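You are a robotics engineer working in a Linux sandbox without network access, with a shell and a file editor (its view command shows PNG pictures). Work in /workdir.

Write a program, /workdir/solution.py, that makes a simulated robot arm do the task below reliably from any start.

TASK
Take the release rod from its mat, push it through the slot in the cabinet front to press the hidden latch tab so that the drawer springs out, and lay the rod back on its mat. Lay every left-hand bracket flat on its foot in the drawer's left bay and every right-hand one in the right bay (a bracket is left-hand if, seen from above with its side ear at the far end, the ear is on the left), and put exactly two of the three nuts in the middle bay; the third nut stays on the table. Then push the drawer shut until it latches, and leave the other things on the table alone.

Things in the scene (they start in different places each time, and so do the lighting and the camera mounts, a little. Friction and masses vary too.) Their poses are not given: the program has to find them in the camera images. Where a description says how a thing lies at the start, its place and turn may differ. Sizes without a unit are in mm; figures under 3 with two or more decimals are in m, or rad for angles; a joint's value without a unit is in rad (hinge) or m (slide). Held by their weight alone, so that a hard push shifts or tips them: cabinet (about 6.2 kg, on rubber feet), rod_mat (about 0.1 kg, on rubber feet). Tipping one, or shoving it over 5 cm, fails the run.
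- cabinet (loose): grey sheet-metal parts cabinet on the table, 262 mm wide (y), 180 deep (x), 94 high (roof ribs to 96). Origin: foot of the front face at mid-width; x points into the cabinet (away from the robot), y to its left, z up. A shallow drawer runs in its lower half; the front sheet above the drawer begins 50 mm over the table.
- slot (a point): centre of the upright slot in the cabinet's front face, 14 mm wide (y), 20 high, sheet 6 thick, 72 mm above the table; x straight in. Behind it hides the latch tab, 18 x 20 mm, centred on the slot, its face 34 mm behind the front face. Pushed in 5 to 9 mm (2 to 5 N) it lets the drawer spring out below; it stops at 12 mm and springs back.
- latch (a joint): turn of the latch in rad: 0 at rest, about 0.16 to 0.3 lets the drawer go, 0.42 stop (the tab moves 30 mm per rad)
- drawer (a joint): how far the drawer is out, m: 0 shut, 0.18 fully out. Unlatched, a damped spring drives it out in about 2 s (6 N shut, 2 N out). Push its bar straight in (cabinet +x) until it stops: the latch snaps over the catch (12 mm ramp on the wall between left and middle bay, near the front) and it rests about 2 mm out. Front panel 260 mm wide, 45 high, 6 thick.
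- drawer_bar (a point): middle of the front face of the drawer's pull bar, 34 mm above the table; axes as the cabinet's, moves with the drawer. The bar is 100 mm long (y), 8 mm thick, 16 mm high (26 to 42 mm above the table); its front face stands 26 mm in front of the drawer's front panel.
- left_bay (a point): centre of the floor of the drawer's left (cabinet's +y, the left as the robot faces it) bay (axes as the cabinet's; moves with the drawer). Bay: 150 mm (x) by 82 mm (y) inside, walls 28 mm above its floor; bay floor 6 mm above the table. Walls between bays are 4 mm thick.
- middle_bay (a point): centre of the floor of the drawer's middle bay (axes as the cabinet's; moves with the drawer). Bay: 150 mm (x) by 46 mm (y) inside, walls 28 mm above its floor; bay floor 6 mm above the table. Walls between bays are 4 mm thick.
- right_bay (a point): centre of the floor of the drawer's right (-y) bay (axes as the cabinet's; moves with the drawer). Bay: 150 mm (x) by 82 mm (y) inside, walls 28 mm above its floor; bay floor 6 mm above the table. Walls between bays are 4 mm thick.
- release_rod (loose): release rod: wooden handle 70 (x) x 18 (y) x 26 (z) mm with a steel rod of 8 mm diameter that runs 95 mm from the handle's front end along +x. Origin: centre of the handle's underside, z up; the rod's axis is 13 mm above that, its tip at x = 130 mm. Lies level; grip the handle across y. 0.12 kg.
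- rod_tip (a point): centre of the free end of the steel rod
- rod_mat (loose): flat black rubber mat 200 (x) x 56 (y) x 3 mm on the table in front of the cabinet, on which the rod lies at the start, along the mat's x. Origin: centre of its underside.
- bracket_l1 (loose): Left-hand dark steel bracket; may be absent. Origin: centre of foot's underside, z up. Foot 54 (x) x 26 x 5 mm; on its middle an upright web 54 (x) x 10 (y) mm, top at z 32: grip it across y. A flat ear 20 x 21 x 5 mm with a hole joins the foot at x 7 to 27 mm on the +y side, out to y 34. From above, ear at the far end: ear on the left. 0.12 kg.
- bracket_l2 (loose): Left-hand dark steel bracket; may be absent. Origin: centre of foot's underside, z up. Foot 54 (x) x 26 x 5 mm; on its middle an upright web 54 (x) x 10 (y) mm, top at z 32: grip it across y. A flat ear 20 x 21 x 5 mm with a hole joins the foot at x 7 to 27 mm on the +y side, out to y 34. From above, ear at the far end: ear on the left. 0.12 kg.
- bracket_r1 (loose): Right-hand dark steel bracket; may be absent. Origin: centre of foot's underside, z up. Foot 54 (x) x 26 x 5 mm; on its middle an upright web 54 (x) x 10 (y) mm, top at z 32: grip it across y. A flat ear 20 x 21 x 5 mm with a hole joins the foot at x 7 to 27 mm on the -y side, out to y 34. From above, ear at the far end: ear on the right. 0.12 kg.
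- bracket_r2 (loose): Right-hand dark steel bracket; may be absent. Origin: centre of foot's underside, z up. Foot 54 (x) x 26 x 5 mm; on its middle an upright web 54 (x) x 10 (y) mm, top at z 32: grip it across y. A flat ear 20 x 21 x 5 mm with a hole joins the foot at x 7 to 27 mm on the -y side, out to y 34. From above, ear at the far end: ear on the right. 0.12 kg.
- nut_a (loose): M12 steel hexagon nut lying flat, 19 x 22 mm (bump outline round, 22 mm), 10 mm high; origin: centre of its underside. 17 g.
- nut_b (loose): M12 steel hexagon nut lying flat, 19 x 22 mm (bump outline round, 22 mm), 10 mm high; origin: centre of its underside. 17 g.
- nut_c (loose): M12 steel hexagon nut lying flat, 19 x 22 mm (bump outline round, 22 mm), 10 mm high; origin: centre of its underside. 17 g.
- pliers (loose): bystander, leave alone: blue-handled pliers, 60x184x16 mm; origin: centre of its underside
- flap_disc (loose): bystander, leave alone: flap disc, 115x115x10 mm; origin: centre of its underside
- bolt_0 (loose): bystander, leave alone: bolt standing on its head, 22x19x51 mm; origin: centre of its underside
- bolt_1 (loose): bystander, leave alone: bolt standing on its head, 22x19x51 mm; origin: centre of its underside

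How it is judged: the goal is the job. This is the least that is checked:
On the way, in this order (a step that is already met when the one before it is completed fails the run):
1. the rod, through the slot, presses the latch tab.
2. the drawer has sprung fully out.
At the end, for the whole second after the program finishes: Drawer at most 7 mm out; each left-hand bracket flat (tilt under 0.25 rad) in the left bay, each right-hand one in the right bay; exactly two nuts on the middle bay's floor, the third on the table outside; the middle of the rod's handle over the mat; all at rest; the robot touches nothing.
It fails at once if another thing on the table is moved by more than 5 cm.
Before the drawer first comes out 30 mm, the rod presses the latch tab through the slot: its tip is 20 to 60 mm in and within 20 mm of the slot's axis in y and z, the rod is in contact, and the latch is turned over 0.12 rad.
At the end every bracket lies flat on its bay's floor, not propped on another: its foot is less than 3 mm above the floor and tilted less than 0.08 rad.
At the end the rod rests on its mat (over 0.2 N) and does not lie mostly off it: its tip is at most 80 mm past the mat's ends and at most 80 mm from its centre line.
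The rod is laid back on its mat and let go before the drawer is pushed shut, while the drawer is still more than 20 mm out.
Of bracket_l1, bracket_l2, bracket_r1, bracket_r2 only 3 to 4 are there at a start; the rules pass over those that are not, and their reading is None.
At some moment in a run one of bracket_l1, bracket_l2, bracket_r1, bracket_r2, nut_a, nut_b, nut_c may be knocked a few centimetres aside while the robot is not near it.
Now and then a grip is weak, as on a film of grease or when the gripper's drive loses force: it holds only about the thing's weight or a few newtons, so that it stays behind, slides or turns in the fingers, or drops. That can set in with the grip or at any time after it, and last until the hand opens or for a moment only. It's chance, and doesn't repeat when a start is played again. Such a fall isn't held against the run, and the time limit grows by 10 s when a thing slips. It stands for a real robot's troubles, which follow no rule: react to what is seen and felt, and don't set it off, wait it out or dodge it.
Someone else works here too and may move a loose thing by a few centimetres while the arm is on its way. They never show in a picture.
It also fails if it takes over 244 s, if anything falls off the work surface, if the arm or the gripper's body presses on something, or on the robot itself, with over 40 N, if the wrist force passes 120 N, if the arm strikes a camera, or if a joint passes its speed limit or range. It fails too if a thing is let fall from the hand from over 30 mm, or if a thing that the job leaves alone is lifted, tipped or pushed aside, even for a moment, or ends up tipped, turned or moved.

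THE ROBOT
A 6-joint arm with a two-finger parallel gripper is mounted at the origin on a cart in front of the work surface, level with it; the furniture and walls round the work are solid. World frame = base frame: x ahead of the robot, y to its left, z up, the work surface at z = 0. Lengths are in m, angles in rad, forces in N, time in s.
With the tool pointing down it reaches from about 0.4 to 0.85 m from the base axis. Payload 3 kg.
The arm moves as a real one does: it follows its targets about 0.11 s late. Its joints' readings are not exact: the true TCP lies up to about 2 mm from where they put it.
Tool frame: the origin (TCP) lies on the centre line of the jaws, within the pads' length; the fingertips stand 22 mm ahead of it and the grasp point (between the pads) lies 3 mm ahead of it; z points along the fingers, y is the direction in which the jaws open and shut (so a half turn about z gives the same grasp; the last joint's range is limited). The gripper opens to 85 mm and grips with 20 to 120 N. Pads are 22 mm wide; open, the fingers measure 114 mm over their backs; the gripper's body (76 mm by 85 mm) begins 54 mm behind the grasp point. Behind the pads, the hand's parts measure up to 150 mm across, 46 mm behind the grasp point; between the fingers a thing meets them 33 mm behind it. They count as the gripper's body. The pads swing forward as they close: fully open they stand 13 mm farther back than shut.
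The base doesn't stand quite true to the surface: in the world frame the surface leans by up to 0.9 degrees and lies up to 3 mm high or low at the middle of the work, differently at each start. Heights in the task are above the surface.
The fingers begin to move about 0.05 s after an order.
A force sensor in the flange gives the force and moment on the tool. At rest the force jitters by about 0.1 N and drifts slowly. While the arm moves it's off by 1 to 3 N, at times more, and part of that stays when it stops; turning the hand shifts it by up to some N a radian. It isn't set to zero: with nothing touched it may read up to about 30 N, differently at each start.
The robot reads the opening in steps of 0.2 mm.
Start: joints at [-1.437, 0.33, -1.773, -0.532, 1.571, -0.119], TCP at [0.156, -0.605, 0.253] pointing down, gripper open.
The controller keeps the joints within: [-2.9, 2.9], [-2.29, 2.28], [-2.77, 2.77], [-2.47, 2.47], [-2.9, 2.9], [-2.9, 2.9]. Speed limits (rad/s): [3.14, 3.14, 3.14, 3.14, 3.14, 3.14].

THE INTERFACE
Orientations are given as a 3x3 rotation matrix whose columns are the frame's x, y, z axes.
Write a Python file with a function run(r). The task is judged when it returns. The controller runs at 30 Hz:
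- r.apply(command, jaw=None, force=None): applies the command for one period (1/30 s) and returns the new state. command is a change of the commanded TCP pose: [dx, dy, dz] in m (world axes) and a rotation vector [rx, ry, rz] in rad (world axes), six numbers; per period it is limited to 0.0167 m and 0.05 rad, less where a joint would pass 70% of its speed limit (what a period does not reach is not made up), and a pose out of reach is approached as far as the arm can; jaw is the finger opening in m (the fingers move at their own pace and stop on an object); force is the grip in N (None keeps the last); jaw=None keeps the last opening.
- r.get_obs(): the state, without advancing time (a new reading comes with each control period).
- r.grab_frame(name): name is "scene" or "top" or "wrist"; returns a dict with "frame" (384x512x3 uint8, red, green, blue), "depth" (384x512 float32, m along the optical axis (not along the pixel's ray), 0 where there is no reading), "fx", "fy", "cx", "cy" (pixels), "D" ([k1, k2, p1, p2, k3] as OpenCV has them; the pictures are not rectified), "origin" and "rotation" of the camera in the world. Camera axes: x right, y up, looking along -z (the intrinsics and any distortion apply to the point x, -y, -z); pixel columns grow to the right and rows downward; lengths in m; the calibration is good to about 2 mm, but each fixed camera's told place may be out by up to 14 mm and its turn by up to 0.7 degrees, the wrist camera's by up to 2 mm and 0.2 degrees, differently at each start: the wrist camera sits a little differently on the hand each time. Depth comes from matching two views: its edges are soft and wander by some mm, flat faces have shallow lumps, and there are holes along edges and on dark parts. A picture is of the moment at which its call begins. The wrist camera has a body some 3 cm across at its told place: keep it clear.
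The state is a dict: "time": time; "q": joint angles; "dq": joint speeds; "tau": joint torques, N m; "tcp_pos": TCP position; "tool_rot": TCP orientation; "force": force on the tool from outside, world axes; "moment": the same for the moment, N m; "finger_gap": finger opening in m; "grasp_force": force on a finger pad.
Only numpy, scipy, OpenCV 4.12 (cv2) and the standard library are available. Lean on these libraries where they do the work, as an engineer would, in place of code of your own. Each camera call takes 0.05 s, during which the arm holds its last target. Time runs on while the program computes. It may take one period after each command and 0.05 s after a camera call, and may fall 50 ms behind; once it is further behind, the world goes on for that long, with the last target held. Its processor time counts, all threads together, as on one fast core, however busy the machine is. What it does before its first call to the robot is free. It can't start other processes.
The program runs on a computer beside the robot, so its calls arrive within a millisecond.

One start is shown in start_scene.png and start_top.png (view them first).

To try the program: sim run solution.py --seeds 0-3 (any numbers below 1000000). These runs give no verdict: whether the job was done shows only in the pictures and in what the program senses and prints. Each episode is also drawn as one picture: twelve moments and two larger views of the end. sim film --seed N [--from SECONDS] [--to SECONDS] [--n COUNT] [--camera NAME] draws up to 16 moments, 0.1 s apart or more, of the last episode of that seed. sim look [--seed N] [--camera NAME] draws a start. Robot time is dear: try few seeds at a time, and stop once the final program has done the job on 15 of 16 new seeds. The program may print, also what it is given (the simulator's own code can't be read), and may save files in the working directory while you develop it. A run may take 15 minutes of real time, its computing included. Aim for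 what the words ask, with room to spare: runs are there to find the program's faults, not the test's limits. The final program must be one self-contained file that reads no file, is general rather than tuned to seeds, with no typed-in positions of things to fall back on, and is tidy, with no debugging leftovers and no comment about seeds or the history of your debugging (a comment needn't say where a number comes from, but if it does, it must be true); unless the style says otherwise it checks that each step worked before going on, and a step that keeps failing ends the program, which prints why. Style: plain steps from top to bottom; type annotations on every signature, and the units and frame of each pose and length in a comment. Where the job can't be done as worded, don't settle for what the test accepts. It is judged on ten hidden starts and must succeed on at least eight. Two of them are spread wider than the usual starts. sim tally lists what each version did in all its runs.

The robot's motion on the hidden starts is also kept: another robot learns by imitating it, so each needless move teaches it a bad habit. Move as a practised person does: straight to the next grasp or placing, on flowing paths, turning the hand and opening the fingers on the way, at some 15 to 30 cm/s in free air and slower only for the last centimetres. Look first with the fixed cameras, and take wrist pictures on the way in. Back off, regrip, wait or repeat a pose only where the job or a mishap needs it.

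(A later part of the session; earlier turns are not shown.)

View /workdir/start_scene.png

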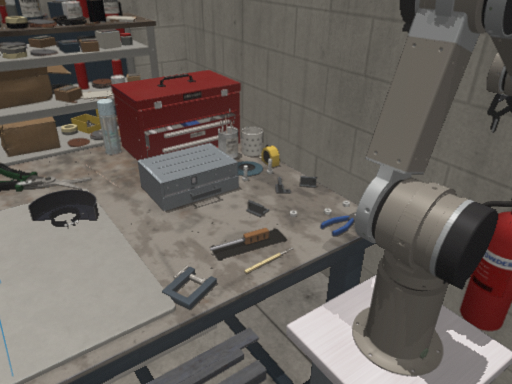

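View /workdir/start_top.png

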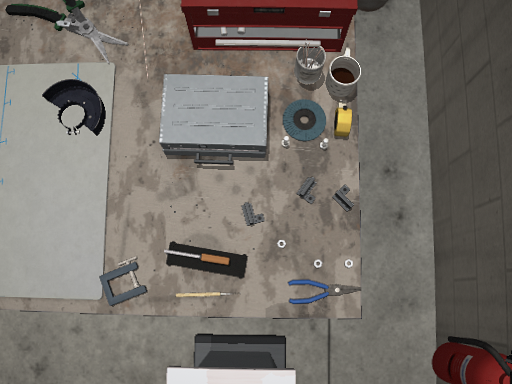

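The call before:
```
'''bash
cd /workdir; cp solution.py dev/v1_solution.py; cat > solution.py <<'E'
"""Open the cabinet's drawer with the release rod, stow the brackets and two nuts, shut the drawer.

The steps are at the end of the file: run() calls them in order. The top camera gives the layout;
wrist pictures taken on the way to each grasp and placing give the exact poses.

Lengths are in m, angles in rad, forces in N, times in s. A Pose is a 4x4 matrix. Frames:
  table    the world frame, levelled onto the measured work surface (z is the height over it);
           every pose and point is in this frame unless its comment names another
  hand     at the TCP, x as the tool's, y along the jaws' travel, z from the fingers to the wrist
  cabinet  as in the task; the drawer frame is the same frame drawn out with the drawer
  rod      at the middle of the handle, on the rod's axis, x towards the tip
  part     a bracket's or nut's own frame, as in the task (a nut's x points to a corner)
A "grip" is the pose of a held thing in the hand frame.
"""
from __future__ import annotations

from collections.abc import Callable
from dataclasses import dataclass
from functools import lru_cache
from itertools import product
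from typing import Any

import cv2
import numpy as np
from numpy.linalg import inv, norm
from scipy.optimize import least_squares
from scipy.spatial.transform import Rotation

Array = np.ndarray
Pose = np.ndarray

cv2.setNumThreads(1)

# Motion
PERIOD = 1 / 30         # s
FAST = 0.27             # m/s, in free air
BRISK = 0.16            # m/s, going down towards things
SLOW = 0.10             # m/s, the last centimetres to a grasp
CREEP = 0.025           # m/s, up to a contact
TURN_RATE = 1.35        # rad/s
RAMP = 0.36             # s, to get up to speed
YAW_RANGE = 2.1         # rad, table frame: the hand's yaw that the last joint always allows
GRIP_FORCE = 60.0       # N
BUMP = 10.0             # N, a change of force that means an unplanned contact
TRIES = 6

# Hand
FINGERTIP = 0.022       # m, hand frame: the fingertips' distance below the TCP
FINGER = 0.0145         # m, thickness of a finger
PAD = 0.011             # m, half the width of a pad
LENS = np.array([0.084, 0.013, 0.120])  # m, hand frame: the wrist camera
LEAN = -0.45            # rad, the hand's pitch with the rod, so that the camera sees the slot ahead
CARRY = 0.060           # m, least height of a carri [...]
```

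        found = find_brackets(view, points[view.crisp[chosen]], self.support) + find_nuts(view, points, self.support)
        core = np.array(list(product((-0.008, 0, 0.008), (-0.004, 0, 0.004), [0.008])))     # m, part frame

        def has_left(part: Part) -> bool:
            solid = out_of(part.pose, core)
            return (view.heights_at(solid) < solid[:, 2] - 0.004).sum() > 7

        def has_arrived(part: Part) -> bool:
            return (self.heights[cells(out_of(part.pose, core))] < part.pose[2, 3] + 0.004).sum() > 7

        unmatched = list(self.parts)
        for new in sorted(found, key=lambda new: min((apart(new.pose, old.pose) for old in self.parts), default=0)):
            lost = [old for old in self.lost if old.kind == new.kind and old.side * new.side >= 0]
            same = [old for old in unmatched if old.kind == new.kind and (
                apart(old.pose, new.pose) < 0.018 or apart(old.pose, new.pose) < 0.08 and old.side * new.side >= 0
                and (has_left(old) or has_arrived(new) and not lost))]
            old = min(same or lost, key=lambda old: apart(old.pose, new.pose), default=new)
            if same:
                unmatched.remove(old)
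            else:
                self.parts.append(old)
                self.lost = [part for part in self.lost if part is not old]
            if old.side and not new.side:
                if apart(old.pose, new.pose) > 0.008 or abs(old.pose[:3, 0] @ new.pose[:3, 0]) < 0.9:
                    old.side = 0        # it has been moved, and its ear may be at either end
                elif old.pose[:3, 0] @ new.pose[:3, 0] < 0:
                    new.pose = new.pose @ frame(yaw=np.pi)
            old.pose, old.side, old.seen = new.pose, new.side or old.side, True
        for part in unmatched:
            if has_left(part):
                self.lose(part)

    def lose(self, part: Part) -> None:
        """The part isn't where it was thought to be. A mere hint from the top camera is just dropped."""
        if part in self.parts:
            self.parts.remove(part)
        if (part.seen or part.side or self.bay_of(part) is not None) and part not in self.lost:
            self.lost.append(part)

    def strays(self, view: View) -> list[Array]:
        """Bracket-sized heaps of points that belong to nothing known."""
        points = view.where(view.crisp & ~view.wooden & between(view.z, 0.004, 0.095))
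        points = points[~self.furniture(points) & (points[:, 2] > self.support(points) + 0.003)]
        for shape, pose in [(ROD, self.rod), *((part.shape, part.pose) for part in self.parts if part.upright and part.seen)]:
            points = points[distance_to(shape, into(pose, points)) > 0.003]
        heaps = []
        for group in sorted(clusters(points, 150), key=len, reverse=True):
            middle = np.median(group, axis=0)
            if oblong(group)[1] < 0.10 and group[:, 2].max() > 0.018 and all(norm(middle - np.median(heap, axis=0)) > 0.03 for heap in heaps):
                heaps.append(points[norm(points[:, :2] - middle[:2], axis=1) < 0.042])
        return heaps

    def track_fallen(self, view: View, part: Part) -> bool:
        """Find a bracket that doesn't stand on its foot: where it was last seen, or among the strays."""
        heaps = sorted(self.strays(view), key=lambda heap: norm(heap.mean(0)[:2] - part.pose[:2, 3]))[:2]
        attitudes = [frame(pitch=pitch, roll=roll) for pitch, roll in
                     ((0, 0), (0, 0.8), (0, -0.8), (0, 1.57), (0, -1.57), (0, -2.4 * part.side), (1.57, 0), (-1.57, 0))]
        for heap in heaps:
            pose = fit_bracket(view, part.shape, heap, [part.pose]) if part in self.parts else None
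            if pose is None:
                centre = frame(z=-0.006) @ oblong(heap)[0]
                guesses = [centre @ frame(yaw=k * np.pi / 2) @ attitude @ frame(z=-0.014) for k in range(4) for attitude in attitudes]
                pose = fit_bracket(view, part.shape, heap, guesses)
            if pose is not None:
                part.pose, part.seen = pose, True
                self.lost = [other for other in self.lost if other is not part]
                if part not in self.parts:
                    self.parts.append(part)
                return True
        return False

    def track_rod(self, view: View) -> bool:
        """Find the rod where it lies."""
        for guess in spot_rod(view) or [self.rod]:
            pose = fit_rod(view, guess)
            if pose is not None:
                self.rod = pose
                return True
        return False

    def track_mat(self, view: View) -> None:
        """Shift the mat by as little as explains the dark patch that is seen of it."""
        brightness = view.hsv[..., 2].ravel()
        points = view.where(between(view.z, 0.0018, 0.005) & (brightness < 0.5 * np.percentile(brightness[::97], 75)), 2)
        groups = clusters(points[distance_to(MAT, into(self.mat, points)) < 0.06], 250)
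        if not groups:
            return
        pose, length, width = oblong(np.concatenate(groups))
        if 0.11 < length < 0.22 and 0.05 < width < 0.075:
            pose = frame(*pose[:2, 3], 0, yaw_of(self.mat) + wrap(yaw_of(pose) - yaw_of(self.mat), np.pi))
            slack = max(MAT[0, 3] - length / 2, 0)
            self.mat = pose @ frame(x=np.clip(into(pose, self.mat[:3, 3])[0], -slack, slack))

    def forget(self, shape: Array, pose: Pose) -> None:
        """Take a lifted thing off the height map."""
        points = cell_points(self.heights > 0.002, self.heights)
        own = points[distance_to(shape, into(pose, points)) < 0.005]
        self.heights[cells(own)] = self.support(own)

    def obstacles(self, near: Pose, radius: float) -> Array:
        """Points on top of whatever stands within `radius` (m) of a pose."""
        solid = cv2.medianBlur(np.nan_to_num(self.heights), 3)
        points = np.r_[cell_points(solid > 0.002, solid), out_of(self.cabinet, ROOF), out_of(self.drawer, DRAWER_RIM)]
        return points[norm(points[:, :2] - near[:2, 3], axis=1) < radius]

    def neighbours(self, shape: Array, pose: Pose) -> Array:
        """The obstacle points round a thing, without its own and those of the flat ground."""
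        points = self.obstacles(pose, 0.17)
        return points[(distance_to(shape, into(pose, points)) > 0.005) & (points[:, 2] > self.support(points) + 0.0042)]

    def bay_of(self, part: Part) -> int | None:
        """1, 0 or -1 for the left, middle or right bay; None outside the drawer."""
        x, y, _ = into(self.drawer, part.pose[:3, 3])   # m, drawer frame
        if not (0 < x < BAY_LENGTH and abs(y) < 0.113):
            return None
        return int(np.sign(y)) if abs(y) > 0.025 else 0

    def every(self, kind: str) -> list[Part]:
        return [part for part in self.parts if part.kind == kind]

    def stowed(self, part: Part) -> bool:
        """Whether a nut lies in the middle bay, or a bracket stands square on one of its bay's seats."""
        if part.kind == "nut":
            return self.bay_of(part) == 0
        x, y, _, yaw, _, _ = numbers(inv(self.drawer) @ part.pose)
        return (part.upright and part.side != 0 and abs(y - part.side * SIDE_BAY) < 0.022
                and min(abs(x - seat) for seat in BRACKET_SEATS) < 0.009 and abs(wrap(yaw, np.pi)) < 0.15)

    def rod_on_mat(self) -> bool:
        x, y, z, yaw, _, _ = numbers(inv(self.mat) @ self.rod)
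        return -0.07 < x * np.cos(yaw) < 0.01 and abs(y) < 0.022 and z < 0.021 and abs(wrap(yaw, np.pi)) < 0.25


# ---------------------------------------------------------------- planning grasps and places

@dataclass
class Grasp:
    hand: Pose
    opening: float      # m, on the way in
    width: float        # m, of the thing between the pads
    room: float = 1.0   # m, from the hand to the nearest other thing


def hand_room(hand: Pose, opening: float, obstacles: Array) -> float:
    """Least sideways distance (m) from obstacle points to a hand, open by `opening` (m), that comes in along its z."""
    x, y, z = into(hand, obstacles).T
    up = z + FINGERTIP      # m, over the fingertips
    half_x = np.interp(up, [0.036, 0.044, 0.066, 0.070], [PAD + 0.001, 0.020, 0.020, 0.038])
    half_y = np.interp(up, [0.0, 0.036, 0.044, 0.082], [*(opening / 2 + np.array([0.010, FINGER, 0.033])), 0.066])
    fingers = np.maximum(np.abs(x) - half_x, np.abs(y) - half_y)[up > -0.002].min(initial=1.0)
    lens = out_of(hand, LENS)
    under_lens = obstacles[norm(obstacles[:, :2] - lens[:2], axis=1) < 0.03, 2].max(initial=0.0)
    return float(min(fingers, lens[2] - 0.025 - under_lens))


def fingertips(opening: float) -> Array:
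    """The outer corners (m, hand frame) of the fingertips at an opening (m)."""
    return np.array(list(product((-PAD, PAD), (-opening / 2 - 0.010, opening / 2 + 0.010), [-FINGERTIP])))


def pitch_to_stand(grip: Pose) -> float:
    """The hand's pitch at which the held part is upright."""
    return float(np.arctan2(-grip[0, 2], grip[2, 2]))


def plan_grasp(scene: Scene, part: Part) -> Grasp:
    """The grasp from above, with room round it, that turns the hand least on the way there and on to the bay."""
    if not part.upright:
        return plan_awkward_grasp(scene, part)
    obstacles = scene.neighbours(part.shape, part.pose)
    ahead = yaw_of(scene.cabinet)
    # A way to grasp is: shift along the hand's x, the fingertips' height over the underside, opening (all m), cost.
    if part.kind == "nut":
        width, turns, ends = 0.019, np.arange(6) * np.pi / 3, (ahead - np.pi / 2, ahead + np.pi / 2)
        ways = [(0.0, 0.0035, 0.036, 0.0), *((shift, 0.0035, 0.028, 0.4 + 80 * abs(shift)) for shift in (0, -0.005, 0.005))]
    else:
        width, turns, ends = 0.010, (0, np.pi), (ahead,)
        ways = [(0.0, 0.012, 0.030, 0.0), *((shift, 0.017, 0.020, 0.4 + 60 * abs(shift)) for shift in (0, -0.008, 0.008, -0.016, 0.016))]
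    options = []
    for yaw in (wrap(yaw_of(part.pose) + turn) for turn in turns):
        turning = abs(yaw - yaw_of(scene.arm.goal)) + 1.2 * min(abs(yaw - end) for end in ends)
        for shift, tip_height, opening, cost in ways if abs(yaw) < YAW_RANGE else []:
            hand = frame(*part.pose[:3, 3], yaw) @ frame(x=shift, z=tip_height + FINGERTIP)
            room = hand_room(hand, opening, obstacles)
            options.append((turning + cost + 600 * max(0.006 - room, 0) + 10 * (room < 0), Grasp(hand, opening, width, room)))
            if room > 0.006:
                break
    grasp = min(options, key=lambda option: option[0])[1]
    if grasp.room < 0 and part.kind == "bracket":
        return max(grasp, plan_awkward_grasp(scene, part), key=lambda grasp: grasp.room)
    return grasp


def plan_awkward_grasp(scene: Scene, part: Part) -> Grasp:
    """For a fallen or hemmed-in bracket: across the web or end to end, so that pitching the hand stands it up."""
    obstacles = scene.neighbours(part.shape, part.pose)
    options = [(np.inf, Grasp(frame(*part.pose[:2, 3], HOVER), 0.030, 0.010, -1.0))]
    # A hold is: the part's axis along the jaws, its width, the opening, a point between the pads (m, part frame), cost.
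    holds = [(1, 0.010, opening, [x, 0, 0.020], 20 * abs(x)) for x in (0, -0.012, 0.012) for opening in (0.028, 0.020)]
    holds += [(0, 0.054, opening, [0, 0, z], 0.6) for z in (0.010, 0.018) for opening in (0.070, 0.064)]
    for (axis, width, opening, point, cost), sign, pitch in product(holds, (1, -1), (0, 0.3, -0.3, 0.65, -0.65)):
        jaws = sign * part.pose[:3, axis]
        if abs(jaws[2]) > 0.72:
            continue
        hand = frame(*out_of(part.pose, np.array(point, float)), np.arctan2(-jaws[0], jaws[1]), 0, np.arcsin(jaws[2]))
        hand = hand @ frame(pitch=pitch) @ frame(z=FINGERTIP - 0.006)
        tips = out_of(hand, fingertips(opening))
        back_off = max((scene.support(tips) + 0.003 - tips[:, 2]).max(), 0) / hand[2, 2]
        hand = hand @ frame(z=back_off)
        grip = inv(hand) @ part.pose
        to_stand = pitch_to_stand(grip)
        in_pads = into(part.pose, out_of(hand, fingertips(width)))[:, 2].min()      # m, part frame z of the fingertips
        if back_off > 0.008 or not within_reach(hand) or axis == 1 and in_pads < 0.006:
            continue
        room = hand_room(hand, opening, obstacles)
        cost += abs(to_stand) + 0.6 * abs(pitch) + (to_stand > 0.25) + 40 * back_off + 0.1 * abs(yaw_of(hand) - yaw_of(scene.arm.goal))
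        options.append((cost + 300 * max(0.005 - room, 0) + 10 * (room < 0), Grasp(hand, opening, width, room)))
    return min(options, key=lambda option: option[0])[1]


def plan_rod_grasp(scene: Scene, lean: float) -> Grasp:
    """Across the handle, near the rod's centre of mass, with as much of a pitch `lean` as the arm allows."""
    obstacles = scene.neighbours(ROD, scene.rod)
    yaw = yaw_of(scene.rod) if abs(yaw_of(scene.rod)) < YAW_RANGE else wrap(yaw_of(scene.rod) + np.pi)
    options = []
    for rod_x, opening in product((0.015, 0.0, 0.025, -0.015), (0.042, 0.032, 0.025)):    # m, rod frame; m
        x, y, z = out_of(scene.rod, np.array([rod_x, 0, 0]))
        lowest = max(z - 0.009, scene.support(np.array([x, y, z])) + 0.004)     # m, the pads' lowest corner
        hands = [frame(x, y, lowest - PAD * np.sin(pitch) + FINGERTIP * np.cos(pitch), yaw, pitch) for pitch in np.linspace(lean, 0, 5)]
        hand = next((hand for hand in hands if within_reach(hand) and within_reach(at_height(hand, CRUISE))), hands[-1])
        options.append(Grasp(hand, opening, 0.021, hand_room(hand, opening, obstacles)))
        if options[-1].room > 0.004:
            break
    return max(options, key=lambda grasp: grasp.room)


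def blocks_drawer(scene: Scene, part: Part) -> bool:
    """Whether the drawer would hit the part, or come too near for the fingers to take it."""
    outline = corners(part.shape)
    if part.kind == "bracket":
        outline = np.r_[outline, fingertips(0.030)]
        if not part.side:
            outline = np.r_[outline, list(product((-0.027, 0.027), (-0.034, 0.034), [0]))]
    x, y, _ = into(scene.cabinet, out_of(part.pose, outline)).T
    margin = 0.007      # m
    by_panel = between(x, -TRAVEL - 0.006 - margin, 0) & (np.abs(y) < 0.130 + margin)
    by_bar = between(x, -TRAVEL + BAR - margin, 0) & (np.abs(y) < 0.050 + margin)
    return scene.bay_of(part) is None and bool((by_panel | by_bar).any())


def hand_over(place: Pose, part: Part, grip: Pose, most_pitch: float) -> Pose:
    """The hand pose that rests a held part on a place, as upright as a pitch up to `most_pitch` makes it.

    A place is a level pose on the ground under the part, with the yaw that the hand is to have.
    """
    hand = frame(pitch=np.clip(pitch_to_stand(grip), -most_pitch, min(most_pitch, 0.3)))
    x, y, _ = out_of(hand @ grip, np.array([0, 0, 0.010]))
    lowest = min(out_of(hand @ grip, corners(part.shape))[:, 2].min(), out_of(hand, fingertips(0))[:, 2].min() - 0.002)
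    return place @ frame(-x, -y, 0.0005 - lowest) @ hand


def onto_table(scene: Scene, part: Part, grip: Pose) -> Pose:
    """The hand pose that stands the held part on bare table near by, off the drawer's way."""
    taken = cv2.medianBlur((~(np.abs(scene.heights) < 0.0028)).astype(np.uint8), 3)
    taken |= cv2.dilate((cv2.medianBlur(np.nan_to_num(scene.heights), 3) > 0.055).astype(np.uint8), square(25))
    # Kept clear, in m: the drawer's way, the cabinet's surroundings, the mat's surroundings.
    for pose, back, front, half in ((scene.cabinet, BAR - TRAVEL, 0, 0.135), (scene.cabinet, -0.04, 0.22, 0.17),
                                    (scene.mat, -0.12, 0.10, 0.045)):
        outline = out_of(pose, np.array([[back, -half, 0], [back, half, 0], [front, half, 0], [front, -half, 0]]))
        cv2.fillConvexPoly(taken, np.stack(cells(outline)[::-1], 1), 1)
    room = cv2.distanceTransform(1 - taken, cv2.DIST_L2, 5) * CELL
    spots = thinned(cell_points(room > 0.02, np.zeros(GRID_SHAPE)), 1500)
    here, width, options = scene.arm.goal, scene.arm.held_width, []
    for yaw in (yaw_of(here), *np.radians([-120, -90, -60, -30, 0, 30, 60, 90, 120])):
        hand = hand_over(frame(yaw=yaw), part, grip, 0.7)
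        outline = np.r_[out_of(hand @ grip, corners(part.shape)), out_of(hand, fingertips(width + 0.025))]
        least = room[cells(spots[:, None] + outline)].min(1, initial=1.0)
        costs = norm(spots[:, :2] - here[:2, 3], axis=1) + 0.05 * abs(yaw - yaw_of(here)) + 20 * np.maximum(0.022 - least, 0)
        options += [(costs[k], spots[k], hand) for k in np.argsort(costs)[:60] if least[k] > 0.006]
    obstacles = scene.obstacles(here, 0.5)
    for _, spot, hand in sorted(options, key=lambda option: option[0]):
        hand = frame(*spot) @ hand
        if within_reach(hand) and within_reach(at_height(hand, CRUISE)) and hand_room(hand, width + 0.012, obstacles) > 0.005:
            return hand
    raise Failure(f"there is no bare spot on the table for the {part.kind} in the hand")


def into_bay(scene: Scene, part: Part, grip: Pose) -> Pose:
    """The hand pose that seats the held part in its bay, as far from the others there as may be."""
    others = [into(scene.drawer, other.pose[:3, 3])[0] for other in scene.parts if scene.bay_of(other) == part.side]
    x = max(NUT_SEATS if part.kind == "nut" else BRACKET_SEATS, key=lambda x: min((abs(x - other) for other in others), default=0))
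    if part.kind == "nut":      # the jaws work along the narrow bay
        place = frame(x, 0, FLOOR, np.copysign(np.pi / 2, yaw_of(scene.arm.goal) - yaw_of(scene.cabinet)))
    else:                       # the web stands 6 mm off the bay's middle, away from the ear
        place = frame(x, part.side * (SIDE_BAY - np.copysign(0.006, grip[1, 1])), FLOOR)
    return hand_over(scene.drawer @ place, part, grip, 0.2)


def next_part(scene: Scene) -> Part | None:
    """The part to move next: what lies wrong in the drawer, else nuts before brackets, near before far."""
    waiting = [part for part in scene.parts if not scene.stowed(part)]
    astray = [part for part in waiting if scene.bay_of(part) is not None or not part.upright]
    if sum(scene.stowed(nut) for nut in scene.every("nut")) >= 2:
        waiting = [part for part in waiting if part.kind == "bracket"]

    def effort(part: Part) -> float:
        grasp = plan_grasp(scene, part)
        return (apart(part.pose, scene.arm.goal) + 0.08 * abs(yaw_of(grasp.hand) - yaw_of(scene.arm.goal))
                + 100 * max(0.004 - grasp.room, 0) + (0.3 if part.kind == "bracket" else 0.0 if part.seen else 0.6))

    return min(astray or waiting, key=effort, default=None)


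# ---------------------------------------------------------------- moves

def cross(scene: Scene, goal: Pose, hang: float, least: float, jaw: float | None = None) -> None:
    """Rise, then head for the point above a goal, with the corner rounded.

    `hang` (m) is how far the fingers or their load reach below the TCP, `least` (m) the TCP's
    least height on the way, `jaw` (m) the opening to take on the way.
    """
    arm = scene.arm
    way = goal[:2, 3] - arm.goal[:2, 3]
    tops = scene.obstacles(goal, norm(way) + 0.05)
    share = np.clip((tops[:, :2] - arm.goal[:2, 3]) @ way / max(way @ way, 1e-9), 0, 1)
    under = norm(tops[:, :2] - arm.goal[:2, 3] - share[:, None] * way, axis=1) < 0.05
    height = max(least, tops[under, 2].max(initial=0) + 0.010 + hang)
    if arm.goal[2, 3] < height - 0.01:
        arm.move(at_height(arm.goal, height))
        arm.run(lead=0.3)
    if jaw is not None:
        arm.jaw = jaw
    arm.move(at_height(goal, height))


def take(scene: Scene, plan: Callable[[View | None], Grasp | None]) -> Grasp:
    """Go to a grasp, planning it anew from each picture on the way in, and close the fingers.

    `plan` returns None for a picture that doesn't show the thing.
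    """
    arm = scene.arm

    def hover(grasp: Grasp) -> Pose:
        return grasp.hand @ frame(z=max(HOVER - grasp.hand[2, 3], 0.035))

    grasp = plan(None)
    cross(scene, hover(grasp), FINGERTIP, max(CRUISE, hover(grasp)[2, 3]), grasp.opening)
    arm.run(lead=0.25)
    for picture in range(5):
        seen = plan(scene.look())
        if seen is None and picture > 1:
            raise Mishap("the wrist camera doesn't show it")
        grasp, before = seen or grasp, grasp
        arm.jaw = grasp.opening
        shift, turn = apart(grasp.hand, before.hand), abs(yaw_of(grasp.hand) - yaw_of(before.hand))
        if seen and picture and shift < 0.005 and turn < 0.2:
            break
        far = shift > 0.012 or turn > 0.3
        arm.move(hover(grasp), FAST if far else BRISK)
        arm.run(lead=0.1 if far else 0.2)
    else:
        raise Mishap("it doesn't stay in one place")
    if grasp.room < 0:
        raise Mishap("there is no room for the fingers")
    arm.move(grasp.hand, SLOW if grasp.room > 0.005 else SLOW / 2)
    if not arm.run(limit=BUMP):
        arm.move(hover(grasp), BRISK)
        raise Mishap("the fingers bumped into something")
    arm.close()
    gap = arm.gap
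    if abs(gap - grasp.width) > 0.004 + 0.15 * grasp.width:
        arm.open(max(grasp.opening, gap + 0.006))
        raise Mishap(f"the fingers closed to {gap * 1000:.0f} mm")
    arm.held_width = min(gap, grasp.width)
    return grasp


def set_down(arm: Arm, hand: Pose) -> None:
    """Lower the load to a hand pose, or until it touches just short of that, and let go."""
    if apart(hand, arm.goal) > 0.008 or np.abs(numbers(hand) - numbers(arm.goal))[3:].max() > 0.1:
        arm.move(at_height(hand, arm.goal[2, 3]))
        arm.run(lead=0.15)
    arm.move(at_height(hand, hand[2, 3] + 0.012), BRISK)
    if arm.run(lead=0.2, limit=BUMP):
        arm.move(hand, 0.045)
        arm.run(limit=0.7 * BUMP)
    arm.wait(0.07)
    arm.open(arm.gap + 0.011)


def look_from_above(scene: Scene, place: Pose, height: float) -> View:
    """After a mishap: see a place from a TCP height (m), past open fingers."""
    arm = scene.arm
    distance = norm(place[:2, 3])
    x, y = place[:2, 3] * np.clip(distance, 0.42, 0.80) / distance
    cross(scene, frame(x, y, 0, np.clip(yaw_of(arm.goal), -1.8, 1.8)), FINGERTIP, height, 0.045)
    arm.run(lead=0.05)
    return scene.look()


def search(scene: Scene, place: Pose, found_in: Callable[[View], bool]) -> bool:
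    """Look at a place and then round it until a picture shows what is sought."""
    for x, y, height in ((0, 0, CRUISE), (-0.02, 0, 0.18), (0.05, 0.07, 0.18), (0.05, -0.07, 0.18),     # m
                         (-0.08, -0.07, 0.18), (-0.08, 0.07, 0.18)):
        if found_in(look_from_above(scene, frame(x, y) @ place, height)):
            return True
    return False


def find_lost_parts(scene: Scene) -> None:
    """Find again the parts that have been dropped or have gone from their places."""
    for part in list(scene.lost):
        def found_in(view: View) -> bool:
            return part not in scene.lost or part.kind == "bracket" and scene.track_fallen(view, part)

        spare = part.kind == "nut" and len(scene.every("nut")) >= 2 and apart(part.pose, scene.drawer @ frame(x=0.075)) > 0.22
        if part in scene.lost and not spare and not search(scene, part.pose, found_in):
            if len(scene.every("bracket")) < scene.bracket_count or len(scene.every("nut")) < 2:
                raise Failure(f"a {part.kind} can't be found again")
            print(f"a {part.kind} wasn't found again; going on with the parts that are in sight")
        scene.lost = [other for other in scene.lost if other is not part]


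def seen_grip(view: View, part: Part, grip: Pose) -> Pose:
    """The grip on a bracket as a picture shows it, in case it has slid or turned between the pads."""
    points = into(view.hand, view.where(view.crisp & (view.z > 0.050), 3))
    points = points[(np.abs(points[:, 0]) < 0.05) & (np.abs(points[:, 1]) < 0.038) & (points[:, 2] > -0.07)]
    for pitch in (0, 0.4, -0.4, 0.8, -0.8):
        turned = frame(z=-0.010, pitch=pitch) @ frame(z=0.010) @ grip
        pose, share = fit_shape(part.shape, points, turned, [0, 1, 2, 4], (0.012, 0.003))
        if share > 0.8:
            return frame(y=-pose[1, 3]) @ pose
    return grip


def move_part(scene: Scene, part: Part, hand_for: Callable[[Scene, Part, Pose], Pose]) -> None:
    """Pick up a part and set it down where `hand_for` says; one that is held awkwardly goes on the table."""
    arm = scene.arm

    def plan(view: View | None) -> Grasp | None:
        if view is not None and part not in scene.parts:
            raise Mishap("it isn't where it was")
        if view is not None and part.pose is last_pose[0] and (part.upright or not scene.track_fallen(view, part)):
            return None
        last_pose[0] = part.pose
        return plan_grasp(scene, part) if view is None or part.side or part.kind == "nut" else None

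    last_pose = [part.pose]     # each sighting gives the part a new pose
    try:
        grasp = take(scene, plan)
    except Mishap:
        scene.lose(part)
        raise
    grip = inv(grasp.hand) @ part.pose
    grip[[0, 2], 3] = (inv(arm.hand) @ part.pose)[[0, 2], 3]
    scene.parts.remove(part)
    scene.forget(part.shape, part.pose)
    by_web = part.kind == "bracket" and grasp.width < 0.02
    if part.kind == "bracket" and not (by_web and abs(pitch_to_stand(grip)) < 0.45):
        hand_for = onto_table

    try:
        hand = hand_for(scene, part, grip)
        hang = max(-out_of(at_height(pose, 0) @ grip, corners(part.shape))[:, 2].min() for pose in (arm.goal, hand))
        cross(scene, hand, hang, CARRY + hang)
        arm.run(lead=0.25)
        view = scene.look()
        if by_web:
            grip = seen_grip(view, part, grip)
            print("grip", numbers(grip))
        if hand_for is into_bay or abs(pitch_to_stand(grip)) > 0.1:
            hand = (hand_for if abs(pitch_to_stand(grip)) < 0.5 else onto_table)(scene, part, grip)
        set_down(arm, hand)
    except Mishap:
        part.pose = frame(*arm.hand[:2, 3])
        scene.lost.append(part)
        raise
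    part.pose, part.seen = arm.hand @ grip, False
    if part.pose[2, 2] > 0.995 and abs(arm.hand[2, 3] - hand[2, 3]) < 0.005:
        part.pose = frame(*part.pose[:2, 3], scene.support(part.pose[:3, 3]), yaw_of(part.pose))
        scene.parts.append(part)
    else:
        scene.lost.append(part)


def take_rod(scene: Scene, lean: float) -> Pose:
    """Grasp the rod with the hand pitched by up to `lean`; returns the grip."""
    def plan(view: View | None) -> Grasp | None:
        if view is not None:
            scene.track_mat(view)
        return plan_rod_grasp(scene, lean) if view is None or scene.track_rod(view) else None

    take(scene, plan)
    scene.forget(ROD, scene.rod)
    rod = inv(scene.arm.hand) @ scene.rod
    return along(rod[:3, 3] * [1, 0, 1], rod[:3, 0] * [1, 0, 1])


def look_at_rod(scene: Scene, grip: Pose) -> tuple[View, Pose]:
    """Take a picture with the rod in the hand; also returns the grip as it shows it."""
    view = scene.look()
    seen = fit_rod(view, view.hand @ grip)
    if seen is None:
        print("rod not seen")
        return view, grip
    rod = inv(view.hand) @ seen
    print("rod grip", numbers(rod))
    return view, along(rod[:3, 3], rod[:3, 0])


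def press_latch(scene: Scene, grip: Pose) -> Pose:
    """Carry the rod to the slot, press the tab and draw back. Returns the grip, and early if it has slipped."""
    arm = scene.arm
    taken, slot = grip, None

    def hand_for(depth: float, rise: float = 0.0) -> Pose:
        """The hand pose with the rod's tip `depth` behind the slot's mouth and `rise` over its axis, m."""
        mouth = scene.cabinet @ frame(z=SLOT_HEIGHT) if slot is None else slot
        return mouth @ frame(x=depth - ROD_TIP, z=rise) @ inv(grip)

    def has_slipped() -> bool:
        x, _, z, _, pitch, _ = numbers(inv(taken) @ grip)
        return abs(x) > 0.010 or abs(z) > 0.007 or abs(pitch) > 0.10

    arm.move(at_height(arm.goal, arm.goal[2, 3] + 0.05), 0.2)
    arm.run(lead=0.35)
    for attempt in range(3):
        x, y, z, yaw, _, _ = numbers(hand_for(-0.030 + 0.005 * attempt, 0.060))
        slot = None
        arm.move(frame(x, y, z, yaw, LEAN - 0.05))
        arm.run(lead=0.18 if attempt == 0 else 0.0)
        view, grip = look_at_rod(scene, grip)
        slot = find_slot(view, scene.cabinet)
        print("slot", None if slot is None else numbers(inv(scene.cabinet) @ slot)[1], numbers(scene.cabinet), scene.out)
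        if has_slipped():
            break
        if slot is None:
            continue
        arm.move(hand_for(-0.010), BRISK)
        arm.run(lead=0.1)
        view, grip = look_at_rod(scene, grip)
        if has_slipped():
            break
        arm.move(hand_for(-0.007), SLOW)
        arm.run(lead=0.12)
        unloaded = arm.state["force"]
        arm.move(hand_for(TAB - 0.002), 0.07)
        if arm.run(lead=0.18, limit=8.0, unloaded=unloaded):
            arm.move(hand_for(TAB + 0.011 + 0.002 * attempt), CREEP)
            arm.run(limit=12.0, unloaded=unloaded)
            arm.wait(0.13)
        arm.move(hand_for(-0.020), SLOW)
        arm.run(lead=0.2)
        view, grip = look_at_rod(scene, grip)
        if scene.out > AJAR or has_slipped():
            break
        print("the drawer hasn't moved; pressing again")
    return grip


def lay_rod(scene: Scene, grip: Pose) -> None:
    """Lay the held rod along the middle of its mat."""
    arm = scene.arm

    def hand_for() -> Pose:
        """The hand pose with the rod resting on the mat, as level as the hand can hold it."""
        flip = 1 if grip[0, 0] > 0 else -1
        hand = frame(pitch=np.clip(pitch_to_stand(grip), -0.7, 0.3))
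        shape = ROD if arm.held_width < 0.02 else ROD[:, [0, 2, 1, 3, 5, 4]]
        lowest = min(out_of(hand @ grip, corners(shape))[:, 2].min(), out_of(hand, fingertips(0))[:, 2].min() - 0.002)
        x, y, _ = (hand @ grip)[:3, 3]
        return scene.mat @ frame(flip * ROD_ON_MAT - x, -y, 2 * MAT[0, 5] + 0.001 - lowest) @ hand

    if arm.goal[2, 3] < 0.07 or abs(pitch_to_stand(grip) - numbers(arm.goal)[4]) > 0.1:
        depth = into(scene.cabinet, out_of(arm.goal @ grip, np.array([ROD_TIP, 0, 0])))[0]      # m, of the tip
        if depth > -0.010:
            arm.move(arm.goal @ grip @ frame(x=-depth - 0.015) @ inv(grip), SLOW)
            arm.run(lead=0.15)
        hang = -out_of(at_height(arm.goal, 0) @ grip, corners(ROD))[:, 2].min()
        cross(scene, hand_for(), hang, CARRY + hang)
    else:
        arm.move(at_height(hand_for(), 0.105))
    arm.run(lead=0.25)
    view, grip = look_at_rod(scene, grip)
    scene.track_mat(view)
    hand = hand_for()
    set_down(arm, hand)
    scene.rod = arm.hand @ grip
    if abs(arm.hand[2, 3] - hand[2, 3]) > 0.005 or abs(scene.rod[2, 0]) > 0.1:
        raise Mishap("it didn't come down flat")


# ---------------------------------------------------------------- steps

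def survey(arm: Arm) -> Scene:
    """Find everything with the top camera, then set that right with wrist pictures on the way in."""
    picture = arm.robot.grab_frame("top")
    points = View(picture, np.eye(4), arm.hand).points[::23]    # m, world frame
    in_reach = (points[:, 0] > 0.3) & (norm(points[:, :2], axis=1) < 0.9)
    top = View(picture, plane_frame(fit_plane(points[in_reach], (0.05, 0.015, 0.006))[0]), arm.hand)
    cabinet, rods, hints = spot_cabinet(top), spot_rod(top), spot_parts(top)
    if not rods or not hints:
        raise Failure("the top camera doesn't show the rod and the parts")
    scene = Scene(arm, cabinet, rods[0])

    x, y = np.median([hint.pose[:2, 3] for hint in hints], axis=0)
    arm.jaw = 0.040
    arm.move(frame(max(x, 0.48), y, 0.23, yaw=0.4, pitch=-0.3))
    for lead in (1.0, 0.38):
        arm.run(lead=lead)
        scene.look()

    shifts = np.array([part.pose[:2, 3] - hint.pose[:2, 3] for part in scene.parts for hint in hints
                       if part.kind == hint.kind and apart(part.pose, hint.pose) < 0.04]).reshape(-1, 2)
    if len(shifts):     # the top camera's error is the shift on which most parts agree
        agree = norm(shifts[:, None] - shifts, axis=2) < 0.008
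        shift = frame(*shifts[agree[agree.sum(1).argmax()]].mean(0))
        scene.cabinet, scene.rod, scene.mat = shift @ cabinet, shift @ scene.rod, shift @ scene.mat
        for hint in hints:
            hint.pose = shift @ hint.pose
    for hint in hints:
        bare = scene.heights[cells(hint.pose[:3, 3])] < 0.003
        if not bare and all(apart(hint.pose, part.pose) > 0.02 for part in scene.parts):
            scene.parts.append(hint)
    scene.bracket_count = int(np.clip(len(scene.every("bracket")), 3, 4))
    print("survey", [(p.kind[0], p.side, p.seen, *p.pose[:2, 3].round(3).tolist()) for p in scene.parts], numbers(scene.cabinet))
    return scene


def clear_the_way(scene: Scene) -> None:
    """Move aside any part that lies where the drawer runs."""
    for _ in range(2 * TRIES):
        find_lost_parts(scene)
        blockers = [part for part in scene.parts if blocks_drawer(scene, part)]
        if not blockers:
            return
        part = min(blockers, key=lambda part: apart(part.pose, scene.arm.goal))
        try:
            move_part(scene, part, onto_table)
            print(f"moved a {part.kind} out of the drawer's way")
        except Mishap as mishap:
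            print(f"moving a {part.kind} aside: {mishap}")
    raise Failure("a part can't be moved out of the drawer's way")


def open_drawer(scene: Scene) -> None:
    """Press the latch with the rod and lay the rod back. A rod that has fallen goes back to its mat first."""
    for _ in range(TRIES):
        try:
            to_press = scene.out < AJAR and scene.rod_on_mat() and abs(yaw_of(scene.rod)) < YAW_RANGE
            if to_press:
                clear_the_way(scene)
            grip = take_rod(scene, LEAN if to_press else 0.0)
            if to_press:
                grip = press_latch(scene, grip)
            lay_rod(scene, grip)
        except Mishap as mishap:
            print(f"handling the rod: {mishap}")
            if not search(scene, scene.arm.goal, scene.track_rod):
                raise Failure("the rod can't be found again") from None
        if scene.out > AJAR and scene.rod_on_mat():
            print("the drawer is open and the rod is back on its mat")
            return
    raise Failure("the drawer isn't open with the rod back on its mat")


def pushing_hand(scene: Scene, out: float) -> Pose:
    """The hand pose with the shut fingers against the bar of a drawer that is `out` (m) out."""
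    return scene.cabinet @ frame(BAR - out, 0, 0.031, pitch=-0.15) @ frame(-PAD, 0, FINGERTIP)


def stow_parts(scene: Scene) -> None:
    """Fill the bays, then head for the drawer's bar, checking on the way that all is in its place."""
    arm = scene.arm
    for _ in range(6 + 2 * TRIES):
        find_lost_parts(scene)
        part = next_part(scene)
        if part is not None:
            try:
                move_part(scene, part, into_bay)
                print(f"set down a {part.kind}", part.side, numbers(inv(scene.drawer) @ part.pose)[:4], scene.out)
            except Mishap as mishap:
                print(f"stowing a {part.kind}: {mishap}")
            continue

        arm.move(at_height(arm.goal, 0.13))
        arm.run(lead=0.3)
        arm.move(at_height(pushing_hand(scene, scene.out + 0.012), 0.12))
        arm.run(lead=0.45)
        scene.look()
        arm.jaw = 0.0
        arm.run(lead=0.25)
        scene.look()
        for part in [part for part in scene.parts if scene.stowed(part) and not part.seen]:
            scene.lose(part)
        print("check", [(p.kind[0], p.side, p.seen, *numbers(inv(scene.drawer) @ p.pose)[:4].round(3).tolist()) for p in scene.parts], len(scene.lost))
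        if scene.lost or next_part(scene) is not None:
            continue
        if len(scene.every("bracket")) < 3 or sum(scene.stowed(nut) for nut in scene.every("nut")) != 2:
            raise Failure("not all the parts have been found")
        return
    raise Failure("the parts don't get into their bays")


def shut_drawer(scene: Scene) -> None:
    """Push the bar until the drawer stops, back off, and see that it stays shut."""
    arm = scene.arm
    for attempt in range(3):
        arm.move(pushing_hand(scene, scene.out + 0.012), 0.2)
        if not arm.run(lead=0.15, limit=BUMP):
            raise Failure("the fingers bumped into something in front of the drawer")
        unloaded = arm.state["force"]
        arm.move(pushing_hand(scene, 0.010), 0.14)
        if arm.run(lead=0.2, limit=28.0, unloaded=unloaded):
            arm.move(pushing_hand(scene, -0.012), CREEP)
            arm.run(limit=20.0 + 5 * attempt, unloaded=unloaded)
        arm.move(arm.goal @ frame(x=-0.02, z=0.06), 0.2)
        arm.run()
        scene.look()
        print("out", scene.out)
        if scene.out < 0.006:
            return
        print("the drawer hasn't latched; pushing again")
        arm.move(at_height(pushing_hand(scene, TRAVEL + 0.012), CRUISE))
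        arm.run()
        scene.look()
    raise Failure("the drawer doesn't latch")


def run(r: Any) -> None:
    try:
        scene = survey(Arm(r))
        open_drawer(scene)
        stow_parts(scene)
        shut_drawer(scene)
        print("done")
    except Failure as failure:
        print(f"stopped: {failure}")
E
cd dev; cat > t2.py <<'E'
from rp import *
# open-loop perception check on a recording
import sys
key=sys.argv[1]
log,fr=pickle.load(open(f'/workdir/data/r_{key}.pkl','rb'))
r=Replay(key);sc=survey(Arm(r));arm=sc.arm
fs=S.fit_shape
def spy(shape,*a):
    p,s=fs(shape,*a)
    if shape is DRAWER: print('     share',round(s,2),len(a[0]))
    return p,s
S.fit_shape=spy
for k in range(3,len(fr)):
    r.o=fr[k][1];r.k=k;arm.held_width=r.o['finger_gap'] if r.o['grasp_force']>0.5 else 0
    t=time.process_time();v=sc.look();t=time.process_time()-t
    ok=sc.track_rod(v)
    print(k,round(r.o['time'],1),round(t,3),numbers(sc.cabinet)[[0,1,3]],round(sc.out,4),numbers(inv(v.hand)@sc.rod) if ok else None,len(sc.parts),len(sc.lost))
E
python3 t2.py 64015
```

```text
survey [('b', -1, True, 0.505, -0.277), ('n', 0, True, 0.412, -0.28), ('n', 0, True, 0.436, -0.113), ('n', 0, True, 0.455, -0.2), ('b', 1, True, 0.523, -0.032), ('b', 1, True, 0.624, -0.116)] [0.704  0.1163 0.     0.0939 0.     0.    ]
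3 3.2 0.022 [0.704  0.1163 0.0939] 0.002 None 6 0
4 3.6 0.019 [0.704  0.1163 0.0939] 0.002 None 6 0
5 5.2 0.009 [0.704  0.1163 0.0939] 0.002 None 6 0
6 8.4 0.009 [0.704  0.1163 0.0939] 0.002 [-0.041   0.0114 -0.0883  0.1946  0.3883  0.0736] 5 1
7 8.8 0.012 [0.704  0.1163 0.0939] 0.002 [-0.0448  0.0037 -0.072  -0.0025  0.4439  0.0033] 5 1
     share 0.95 2469
8 11.4 0.028 [0.7063 0.1165 0.0824] 0.0014 None 5 1
     share 0.96 4303
9 12.1 0.029 [0.7068 0.1149 0.0822] 0.0016 None 5 1
     share 0.96 4353
10 14.1 0.03 [0.7069 0.1146 0.0826] 0.0034 [-0.0185  0.0014 -0.0112 -0.0019  0.4424 -0.0208] 5 1
     share 0.95 1884
11 14.7 0.026 [0.7069 0.1136 0.0824] 0.0034 [-0.0182  0.0013 -0.0112  0.0065  0.4477 -0.0208] 5 1
     share 0.95 1844
12 15.2 0.033 [0.707  0.1135 0.0833] 0.0033 [-0.0184  0.0005 -0.0107  0.0093  0.4524 -0.0237] 5 1
     share 0.95 4230
13 15.8 0.03 [0.7069 0.1134 0.0834] 0.0033 [-0.0184  0.0018 -0.0106 -0.0047  0.4519 -0.0378] 5 1
     share 0.96 2726
14 17.9 0.033 [0.7067 0.1175 0.0852] 0.1063 [-0.0185  0.0016 -0.0112 -0.002   0.4422 -0.0406] 5 1
     share 0.94 4007
15 19.3 0.032 [0.7068 0.1157 0.0855] 0.1813 None 5 1
     share 1.0 2027
16 23.0 0.032 [0.7067 0.1171 0.0905] 0.1813 None 5 1
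     share 1.0 1154
17 23.4 0.033 [0.7066 0.1178 0.1086] 0.1813 None 5 1
     share 1.0 7591
18 25.8 0.035 [0.7067 0.1171 0.0839] 0.1794 None 5 1
     share 0.95 3994
19 28.3 0.039 [0.7067 0.116  0.0812] 0.1783 None 6 0
     share 0.97 3171
20 28.7 0.032 [0.7067 0.1168 0.0862] 0.1785 None 5 1
     share 0.97 3013
21 30.8 0.03 [0.7067 0.1164 0.0848] 0.1788 None 5 1
     share 0.95 2904
22 31.0 0.026 [0.7067 0.1163 0.0843] 0.1786 None 5 1
     share 0.98 3295
23 31.4 0.026 [0.7067 0.1167 0.0846] 0.1783 None 5 1
     share 0.94 4407
24 33.9 0.02 [0.7067 0.1167 0.0754] 0.1783 None 5 1
25 37.2 0.015 [0.7067 0.1167 0.0754] 0.1783 None 4 2
26 37.6 0.013 [0.7067 0.1167 0.0754] 0.1783 None 4 2
     share 0.98 6555
27 40.1 0.031 [0.7067 0.1169 0.0849] 0.1788 None 3 3
28 42.7 0.015 [0.7067 0.1169 0.0849] 0.1814 None 3 3
     share 1.0 625
29 43.1 0.03 [0.7065 0.1188 0.0991] 0.1817 None 3 3
     share 0.73 7652
30 45.5 0.027 [0.7067 0.1159 0.0861] 0.1811 None 5 1
31 48.3 0.012 [0.7067 0.1159 0.0861] 0.1811 None 4 2
32 48.7 0.013 [0.7067 0.1159 0.0861] 0.1811 None 5 1
33 50.8 0.016 [0.7067 0.1159 0.0861] 0.1811 None 5 1
34 51.0 0.016 [0.7067 0.1159 0.0861] 0.1811 None 5 1
35 51.4 0.015 [0.7067 0.1159 0.0861] 0.1811 None 5 1
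     share 0.8 10697
36 54.1 0.037 [0.7057 0.1161 0.0843] 0.1796 None 6 0
     share 0.7 4535
37 56.5 0.038 [0.7054 0.1163 0.0843] 0.1797 None 7 0
     share 0.77 4621
38 57.2 0.038 [0.7054 0.1164 0.084 ] 0.1797 None 8 0
     share 0.71 5595
39 60.7 0.033 [0.7068 0.1174 0.0837] 0.0802 None 7 2
```

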